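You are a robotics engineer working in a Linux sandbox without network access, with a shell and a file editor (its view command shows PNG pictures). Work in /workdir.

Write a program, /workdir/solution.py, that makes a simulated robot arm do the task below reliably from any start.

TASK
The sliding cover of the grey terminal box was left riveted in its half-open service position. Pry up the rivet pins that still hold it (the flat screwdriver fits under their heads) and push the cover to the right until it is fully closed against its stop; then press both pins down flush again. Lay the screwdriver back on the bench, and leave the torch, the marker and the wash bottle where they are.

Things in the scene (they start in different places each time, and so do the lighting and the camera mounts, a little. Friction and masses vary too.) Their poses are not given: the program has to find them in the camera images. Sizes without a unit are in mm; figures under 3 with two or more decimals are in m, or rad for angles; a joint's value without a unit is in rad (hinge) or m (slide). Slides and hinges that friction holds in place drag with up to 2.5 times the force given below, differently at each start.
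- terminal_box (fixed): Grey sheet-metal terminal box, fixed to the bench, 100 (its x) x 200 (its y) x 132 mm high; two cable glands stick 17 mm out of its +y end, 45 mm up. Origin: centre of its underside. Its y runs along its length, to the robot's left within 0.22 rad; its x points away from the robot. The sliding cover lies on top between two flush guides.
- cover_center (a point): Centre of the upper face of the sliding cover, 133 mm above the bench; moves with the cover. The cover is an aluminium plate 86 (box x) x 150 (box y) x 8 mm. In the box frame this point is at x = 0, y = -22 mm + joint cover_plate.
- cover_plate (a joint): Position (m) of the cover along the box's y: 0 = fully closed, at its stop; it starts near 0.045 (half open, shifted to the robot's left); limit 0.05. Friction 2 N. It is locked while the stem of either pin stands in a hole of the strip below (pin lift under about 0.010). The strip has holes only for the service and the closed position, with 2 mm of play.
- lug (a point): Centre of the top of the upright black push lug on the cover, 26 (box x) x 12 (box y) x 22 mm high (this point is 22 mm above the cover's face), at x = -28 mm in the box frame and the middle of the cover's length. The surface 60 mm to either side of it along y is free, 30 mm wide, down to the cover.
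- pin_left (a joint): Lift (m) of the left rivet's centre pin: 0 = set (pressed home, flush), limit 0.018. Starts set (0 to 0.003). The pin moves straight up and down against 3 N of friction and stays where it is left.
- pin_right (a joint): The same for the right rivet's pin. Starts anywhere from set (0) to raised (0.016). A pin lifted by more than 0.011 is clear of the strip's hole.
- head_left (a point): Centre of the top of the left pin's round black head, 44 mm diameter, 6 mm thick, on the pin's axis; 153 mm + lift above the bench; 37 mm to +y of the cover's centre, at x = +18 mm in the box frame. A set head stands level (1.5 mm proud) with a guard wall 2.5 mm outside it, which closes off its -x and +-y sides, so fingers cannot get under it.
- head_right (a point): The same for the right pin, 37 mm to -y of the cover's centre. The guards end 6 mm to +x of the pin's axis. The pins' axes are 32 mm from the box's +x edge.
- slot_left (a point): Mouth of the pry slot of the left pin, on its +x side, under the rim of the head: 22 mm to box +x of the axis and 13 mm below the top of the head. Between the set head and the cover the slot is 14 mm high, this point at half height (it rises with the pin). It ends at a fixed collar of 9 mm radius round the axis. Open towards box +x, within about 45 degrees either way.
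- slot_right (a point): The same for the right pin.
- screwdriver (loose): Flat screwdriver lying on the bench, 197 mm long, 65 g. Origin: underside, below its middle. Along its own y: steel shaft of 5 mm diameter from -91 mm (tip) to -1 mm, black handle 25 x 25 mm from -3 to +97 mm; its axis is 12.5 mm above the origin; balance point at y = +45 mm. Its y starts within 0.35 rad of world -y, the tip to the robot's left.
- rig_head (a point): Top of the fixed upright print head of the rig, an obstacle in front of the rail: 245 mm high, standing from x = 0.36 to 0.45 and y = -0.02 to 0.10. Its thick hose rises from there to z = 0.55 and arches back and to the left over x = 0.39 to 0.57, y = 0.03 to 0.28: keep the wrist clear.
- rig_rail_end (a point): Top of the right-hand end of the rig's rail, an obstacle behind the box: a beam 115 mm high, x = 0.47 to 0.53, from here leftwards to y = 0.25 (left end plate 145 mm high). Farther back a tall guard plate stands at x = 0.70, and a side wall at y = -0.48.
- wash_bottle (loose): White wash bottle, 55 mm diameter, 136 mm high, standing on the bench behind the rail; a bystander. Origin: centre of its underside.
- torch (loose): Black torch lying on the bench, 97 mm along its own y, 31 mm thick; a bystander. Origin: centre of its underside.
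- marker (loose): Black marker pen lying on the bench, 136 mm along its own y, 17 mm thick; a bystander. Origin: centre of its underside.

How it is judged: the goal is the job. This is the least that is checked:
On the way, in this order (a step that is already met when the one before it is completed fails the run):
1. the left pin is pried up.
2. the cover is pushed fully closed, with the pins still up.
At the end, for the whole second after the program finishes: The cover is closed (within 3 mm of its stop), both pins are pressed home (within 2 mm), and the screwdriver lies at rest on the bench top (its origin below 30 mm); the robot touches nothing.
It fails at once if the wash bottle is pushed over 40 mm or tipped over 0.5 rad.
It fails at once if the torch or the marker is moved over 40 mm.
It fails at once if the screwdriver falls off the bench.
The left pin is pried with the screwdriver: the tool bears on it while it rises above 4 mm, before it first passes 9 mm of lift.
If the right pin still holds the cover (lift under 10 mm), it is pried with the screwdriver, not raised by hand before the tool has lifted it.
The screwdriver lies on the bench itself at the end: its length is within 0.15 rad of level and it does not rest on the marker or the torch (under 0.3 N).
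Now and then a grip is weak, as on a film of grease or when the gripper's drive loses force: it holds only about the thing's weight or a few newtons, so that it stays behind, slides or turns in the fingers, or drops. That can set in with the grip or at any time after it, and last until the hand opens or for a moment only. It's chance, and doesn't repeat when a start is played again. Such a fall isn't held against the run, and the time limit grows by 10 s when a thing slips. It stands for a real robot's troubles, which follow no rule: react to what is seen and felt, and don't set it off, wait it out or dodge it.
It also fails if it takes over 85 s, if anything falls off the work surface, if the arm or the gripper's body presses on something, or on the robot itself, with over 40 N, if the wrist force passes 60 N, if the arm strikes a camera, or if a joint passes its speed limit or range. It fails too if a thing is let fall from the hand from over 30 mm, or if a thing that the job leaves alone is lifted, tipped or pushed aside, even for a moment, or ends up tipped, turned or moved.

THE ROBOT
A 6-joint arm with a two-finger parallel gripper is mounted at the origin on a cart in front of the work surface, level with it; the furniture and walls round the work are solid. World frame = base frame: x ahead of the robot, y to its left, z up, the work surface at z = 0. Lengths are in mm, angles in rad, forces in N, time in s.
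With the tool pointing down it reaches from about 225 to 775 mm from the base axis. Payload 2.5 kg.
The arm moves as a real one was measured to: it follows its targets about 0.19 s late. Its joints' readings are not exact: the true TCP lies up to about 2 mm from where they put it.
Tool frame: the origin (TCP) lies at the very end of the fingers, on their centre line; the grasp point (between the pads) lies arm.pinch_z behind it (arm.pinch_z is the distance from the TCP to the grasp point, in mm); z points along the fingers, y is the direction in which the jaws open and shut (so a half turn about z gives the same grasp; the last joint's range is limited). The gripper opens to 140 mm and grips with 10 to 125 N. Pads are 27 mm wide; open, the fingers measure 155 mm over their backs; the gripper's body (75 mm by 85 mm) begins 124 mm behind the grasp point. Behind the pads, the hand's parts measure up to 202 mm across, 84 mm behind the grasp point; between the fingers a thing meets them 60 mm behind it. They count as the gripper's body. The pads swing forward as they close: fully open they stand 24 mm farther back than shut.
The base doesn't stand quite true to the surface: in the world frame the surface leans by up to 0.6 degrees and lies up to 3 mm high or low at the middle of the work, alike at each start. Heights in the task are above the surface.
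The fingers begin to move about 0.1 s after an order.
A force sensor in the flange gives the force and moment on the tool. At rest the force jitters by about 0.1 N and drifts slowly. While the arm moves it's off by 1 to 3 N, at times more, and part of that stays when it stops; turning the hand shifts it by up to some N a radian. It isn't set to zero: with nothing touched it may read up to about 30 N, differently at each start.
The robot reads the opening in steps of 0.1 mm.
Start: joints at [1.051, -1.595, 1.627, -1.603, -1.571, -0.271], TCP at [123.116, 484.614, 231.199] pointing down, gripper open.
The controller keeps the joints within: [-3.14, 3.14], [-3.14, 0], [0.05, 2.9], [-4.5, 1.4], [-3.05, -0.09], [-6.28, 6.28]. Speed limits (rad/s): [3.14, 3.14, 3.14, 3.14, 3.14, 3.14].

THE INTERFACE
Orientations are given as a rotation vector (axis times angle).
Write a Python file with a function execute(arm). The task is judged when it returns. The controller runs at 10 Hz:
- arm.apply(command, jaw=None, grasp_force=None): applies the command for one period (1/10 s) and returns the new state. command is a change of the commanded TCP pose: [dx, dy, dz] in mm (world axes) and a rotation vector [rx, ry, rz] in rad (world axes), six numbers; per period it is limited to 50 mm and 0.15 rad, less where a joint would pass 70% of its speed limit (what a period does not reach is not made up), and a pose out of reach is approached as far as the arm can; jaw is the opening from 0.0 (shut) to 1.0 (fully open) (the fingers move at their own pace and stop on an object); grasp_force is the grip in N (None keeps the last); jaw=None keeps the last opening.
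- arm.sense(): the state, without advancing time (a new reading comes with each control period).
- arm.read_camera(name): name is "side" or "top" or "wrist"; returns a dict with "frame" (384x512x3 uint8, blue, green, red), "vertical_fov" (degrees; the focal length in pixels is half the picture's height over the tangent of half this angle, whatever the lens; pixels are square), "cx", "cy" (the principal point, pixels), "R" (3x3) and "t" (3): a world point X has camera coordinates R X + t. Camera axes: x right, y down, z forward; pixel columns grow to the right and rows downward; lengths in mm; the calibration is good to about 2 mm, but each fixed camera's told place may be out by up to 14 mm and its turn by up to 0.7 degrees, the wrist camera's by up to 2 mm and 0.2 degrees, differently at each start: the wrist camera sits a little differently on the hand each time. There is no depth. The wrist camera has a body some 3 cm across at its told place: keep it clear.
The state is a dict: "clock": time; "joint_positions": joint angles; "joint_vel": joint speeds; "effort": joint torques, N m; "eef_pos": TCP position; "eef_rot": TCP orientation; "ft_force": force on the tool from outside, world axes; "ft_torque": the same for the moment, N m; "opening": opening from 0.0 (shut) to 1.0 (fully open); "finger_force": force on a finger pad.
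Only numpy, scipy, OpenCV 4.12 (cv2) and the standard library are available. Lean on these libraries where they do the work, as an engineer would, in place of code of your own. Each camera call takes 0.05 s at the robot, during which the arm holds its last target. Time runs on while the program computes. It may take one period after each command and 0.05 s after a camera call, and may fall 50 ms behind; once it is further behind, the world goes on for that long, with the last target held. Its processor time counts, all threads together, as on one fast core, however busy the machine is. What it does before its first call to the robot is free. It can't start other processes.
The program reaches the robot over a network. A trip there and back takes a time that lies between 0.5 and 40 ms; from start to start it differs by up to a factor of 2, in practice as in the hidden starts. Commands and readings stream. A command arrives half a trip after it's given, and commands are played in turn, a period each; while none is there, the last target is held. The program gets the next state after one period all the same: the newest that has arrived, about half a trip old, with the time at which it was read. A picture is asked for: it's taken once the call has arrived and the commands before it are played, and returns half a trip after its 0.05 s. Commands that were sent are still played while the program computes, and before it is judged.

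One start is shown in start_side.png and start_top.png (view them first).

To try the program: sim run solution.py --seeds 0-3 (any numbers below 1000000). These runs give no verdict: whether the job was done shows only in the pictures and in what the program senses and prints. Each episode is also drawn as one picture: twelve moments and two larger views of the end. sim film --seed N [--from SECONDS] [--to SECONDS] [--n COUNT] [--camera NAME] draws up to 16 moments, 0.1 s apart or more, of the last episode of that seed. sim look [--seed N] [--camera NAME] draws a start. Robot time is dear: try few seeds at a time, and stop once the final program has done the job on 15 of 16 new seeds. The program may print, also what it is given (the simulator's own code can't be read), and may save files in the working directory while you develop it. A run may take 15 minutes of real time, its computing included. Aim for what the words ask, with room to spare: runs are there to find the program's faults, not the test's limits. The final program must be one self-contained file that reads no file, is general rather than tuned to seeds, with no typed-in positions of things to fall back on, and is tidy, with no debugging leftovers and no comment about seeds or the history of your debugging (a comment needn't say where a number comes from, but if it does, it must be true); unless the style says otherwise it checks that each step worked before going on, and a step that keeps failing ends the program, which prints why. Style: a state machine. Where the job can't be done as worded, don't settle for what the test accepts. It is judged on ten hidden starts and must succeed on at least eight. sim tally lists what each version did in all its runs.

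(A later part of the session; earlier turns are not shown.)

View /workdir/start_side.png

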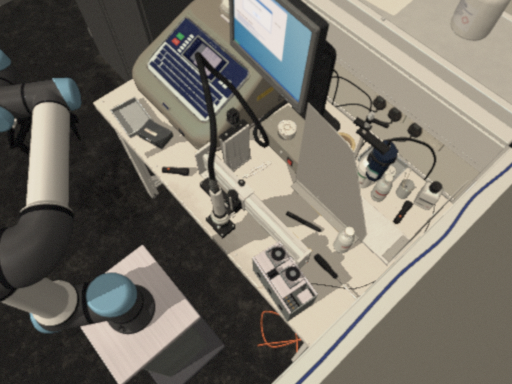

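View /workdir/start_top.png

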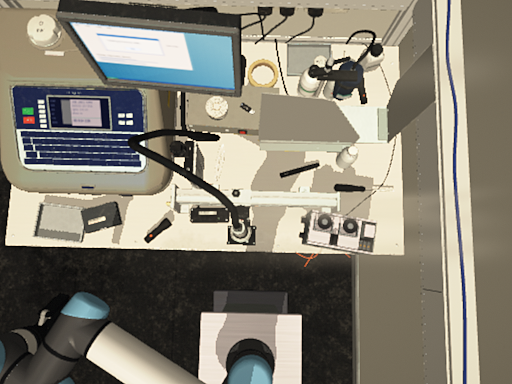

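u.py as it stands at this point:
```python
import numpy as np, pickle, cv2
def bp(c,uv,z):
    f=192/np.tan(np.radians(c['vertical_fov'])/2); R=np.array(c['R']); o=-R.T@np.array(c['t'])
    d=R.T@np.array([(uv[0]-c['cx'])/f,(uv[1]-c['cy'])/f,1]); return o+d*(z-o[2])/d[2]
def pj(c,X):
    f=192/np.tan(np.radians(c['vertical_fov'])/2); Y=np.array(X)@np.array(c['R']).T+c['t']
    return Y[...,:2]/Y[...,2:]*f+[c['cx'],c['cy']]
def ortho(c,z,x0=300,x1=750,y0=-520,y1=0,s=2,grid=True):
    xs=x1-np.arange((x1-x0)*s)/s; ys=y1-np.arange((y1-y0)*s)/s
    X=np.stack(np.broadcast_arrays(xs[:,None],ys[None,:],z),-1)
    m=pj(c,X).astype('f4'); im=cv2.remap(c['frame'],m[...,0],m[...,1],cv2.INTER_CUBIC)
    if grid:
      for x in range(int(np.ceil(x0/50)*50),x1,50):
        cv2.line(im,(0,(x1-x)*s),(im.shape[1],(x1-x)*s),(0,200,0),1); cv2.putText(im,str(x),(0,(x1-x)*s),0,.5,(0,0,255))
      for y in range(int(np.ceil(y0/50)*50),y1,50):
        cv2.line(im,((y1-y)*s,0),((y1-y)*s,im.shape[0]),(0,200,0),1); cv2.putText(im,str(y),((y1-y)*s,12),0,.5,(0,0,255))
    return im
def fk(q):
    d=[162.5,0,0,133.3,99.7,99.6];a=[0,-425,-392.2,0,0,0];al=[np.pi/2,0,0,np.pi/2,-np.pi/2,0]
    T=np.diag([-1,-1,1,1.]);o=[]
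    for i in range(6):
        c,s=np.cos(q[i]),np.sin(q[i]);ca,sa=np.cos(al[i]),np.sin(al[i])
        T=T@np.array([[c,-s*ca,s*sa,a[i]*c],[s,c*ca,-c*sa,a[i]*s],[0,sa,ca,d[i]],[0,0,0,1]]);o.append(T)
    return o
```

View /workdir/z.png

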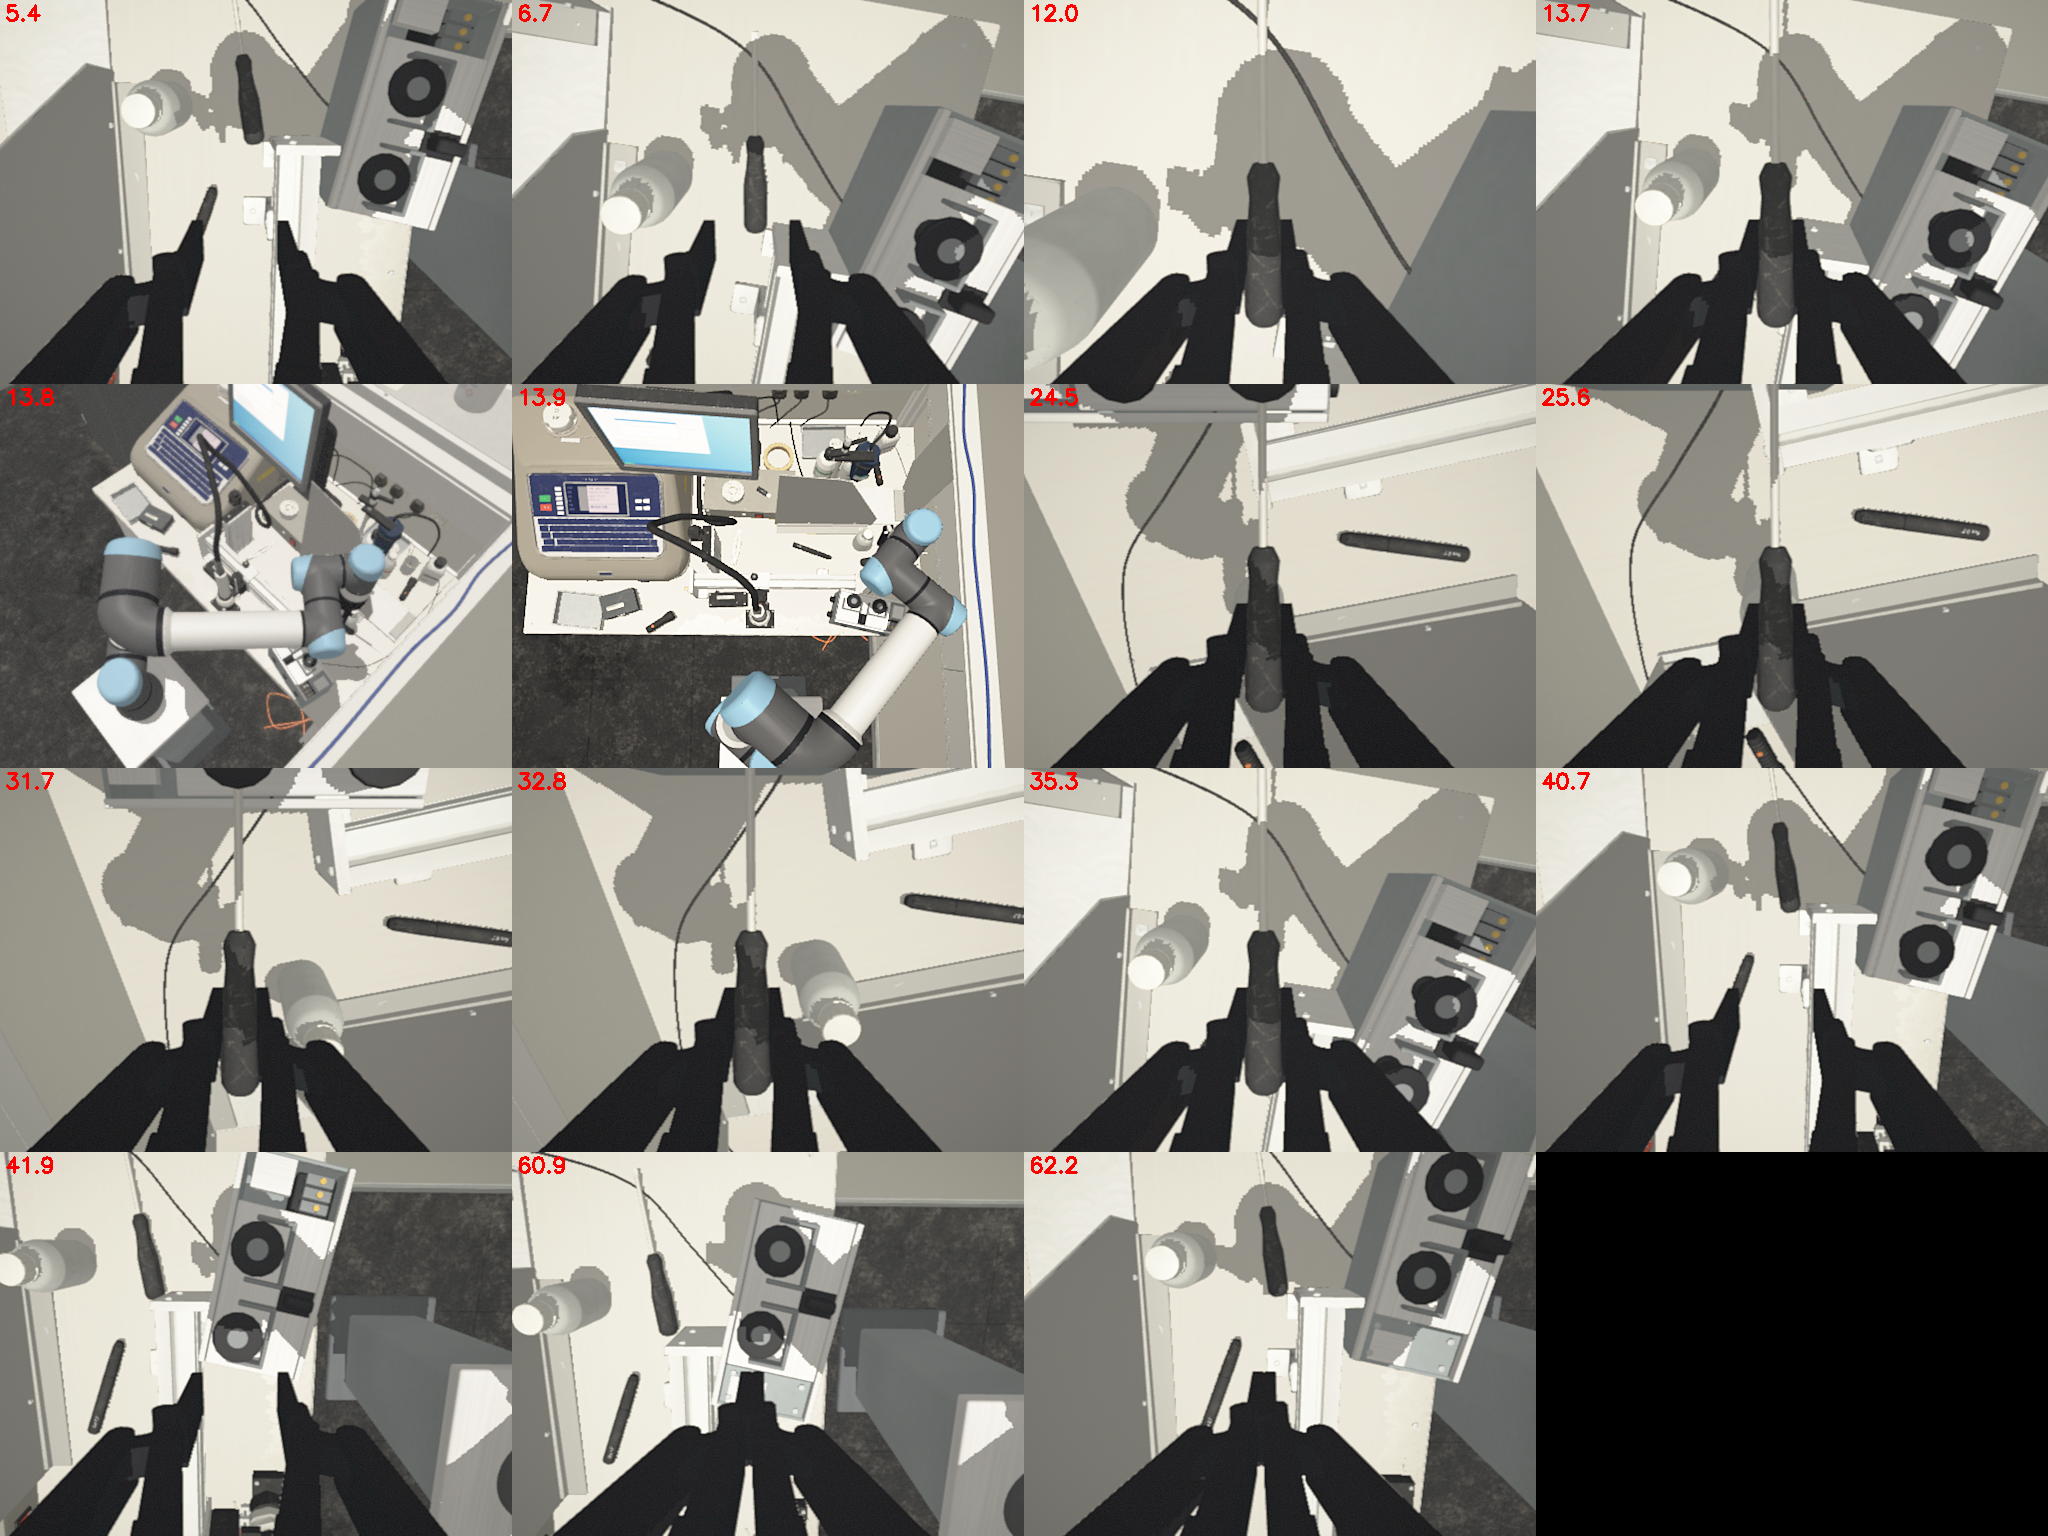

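```bash
cd /workdir; python3 -c "
from u import *
d=pickle.load(open('d/s0.pkl','rb'))
o=[]
for n in ('top','side'):
  c=d[n]; im=cv2.resize(c['frame'],None,fx=2,fy=2,interpolation=cv2.INTER_CUBIC)
  for (y,z),col in (((-480,0),(0,0,255)),((-480,300),(0,255,0)),((-480,450),(255,0,255)),((-480,600),(0,255,255))):
    p=(pj(c,np.array([[300,y,z],[700,y,z]]))*2+.5).astype(int); cv2.line(im,tuple(map(int,p[0])),tuple(map(int,p[1])),col,1)
  for z,col in ((0,(0,0,255)),(300,(0,255,0)),(450,(255,0,255))):
    p=(pj(c,np.array([[700,0,z],[700,-300,z]]))*2+.5).astype(int); cv2.line(im,tuple(map(int,p[0])),tuple(map(int,p[1])),col,1)
  o.append(im)
cv2.imwrite('z.png',cv2.hconcat(o))"
```

View /workdir/z.png

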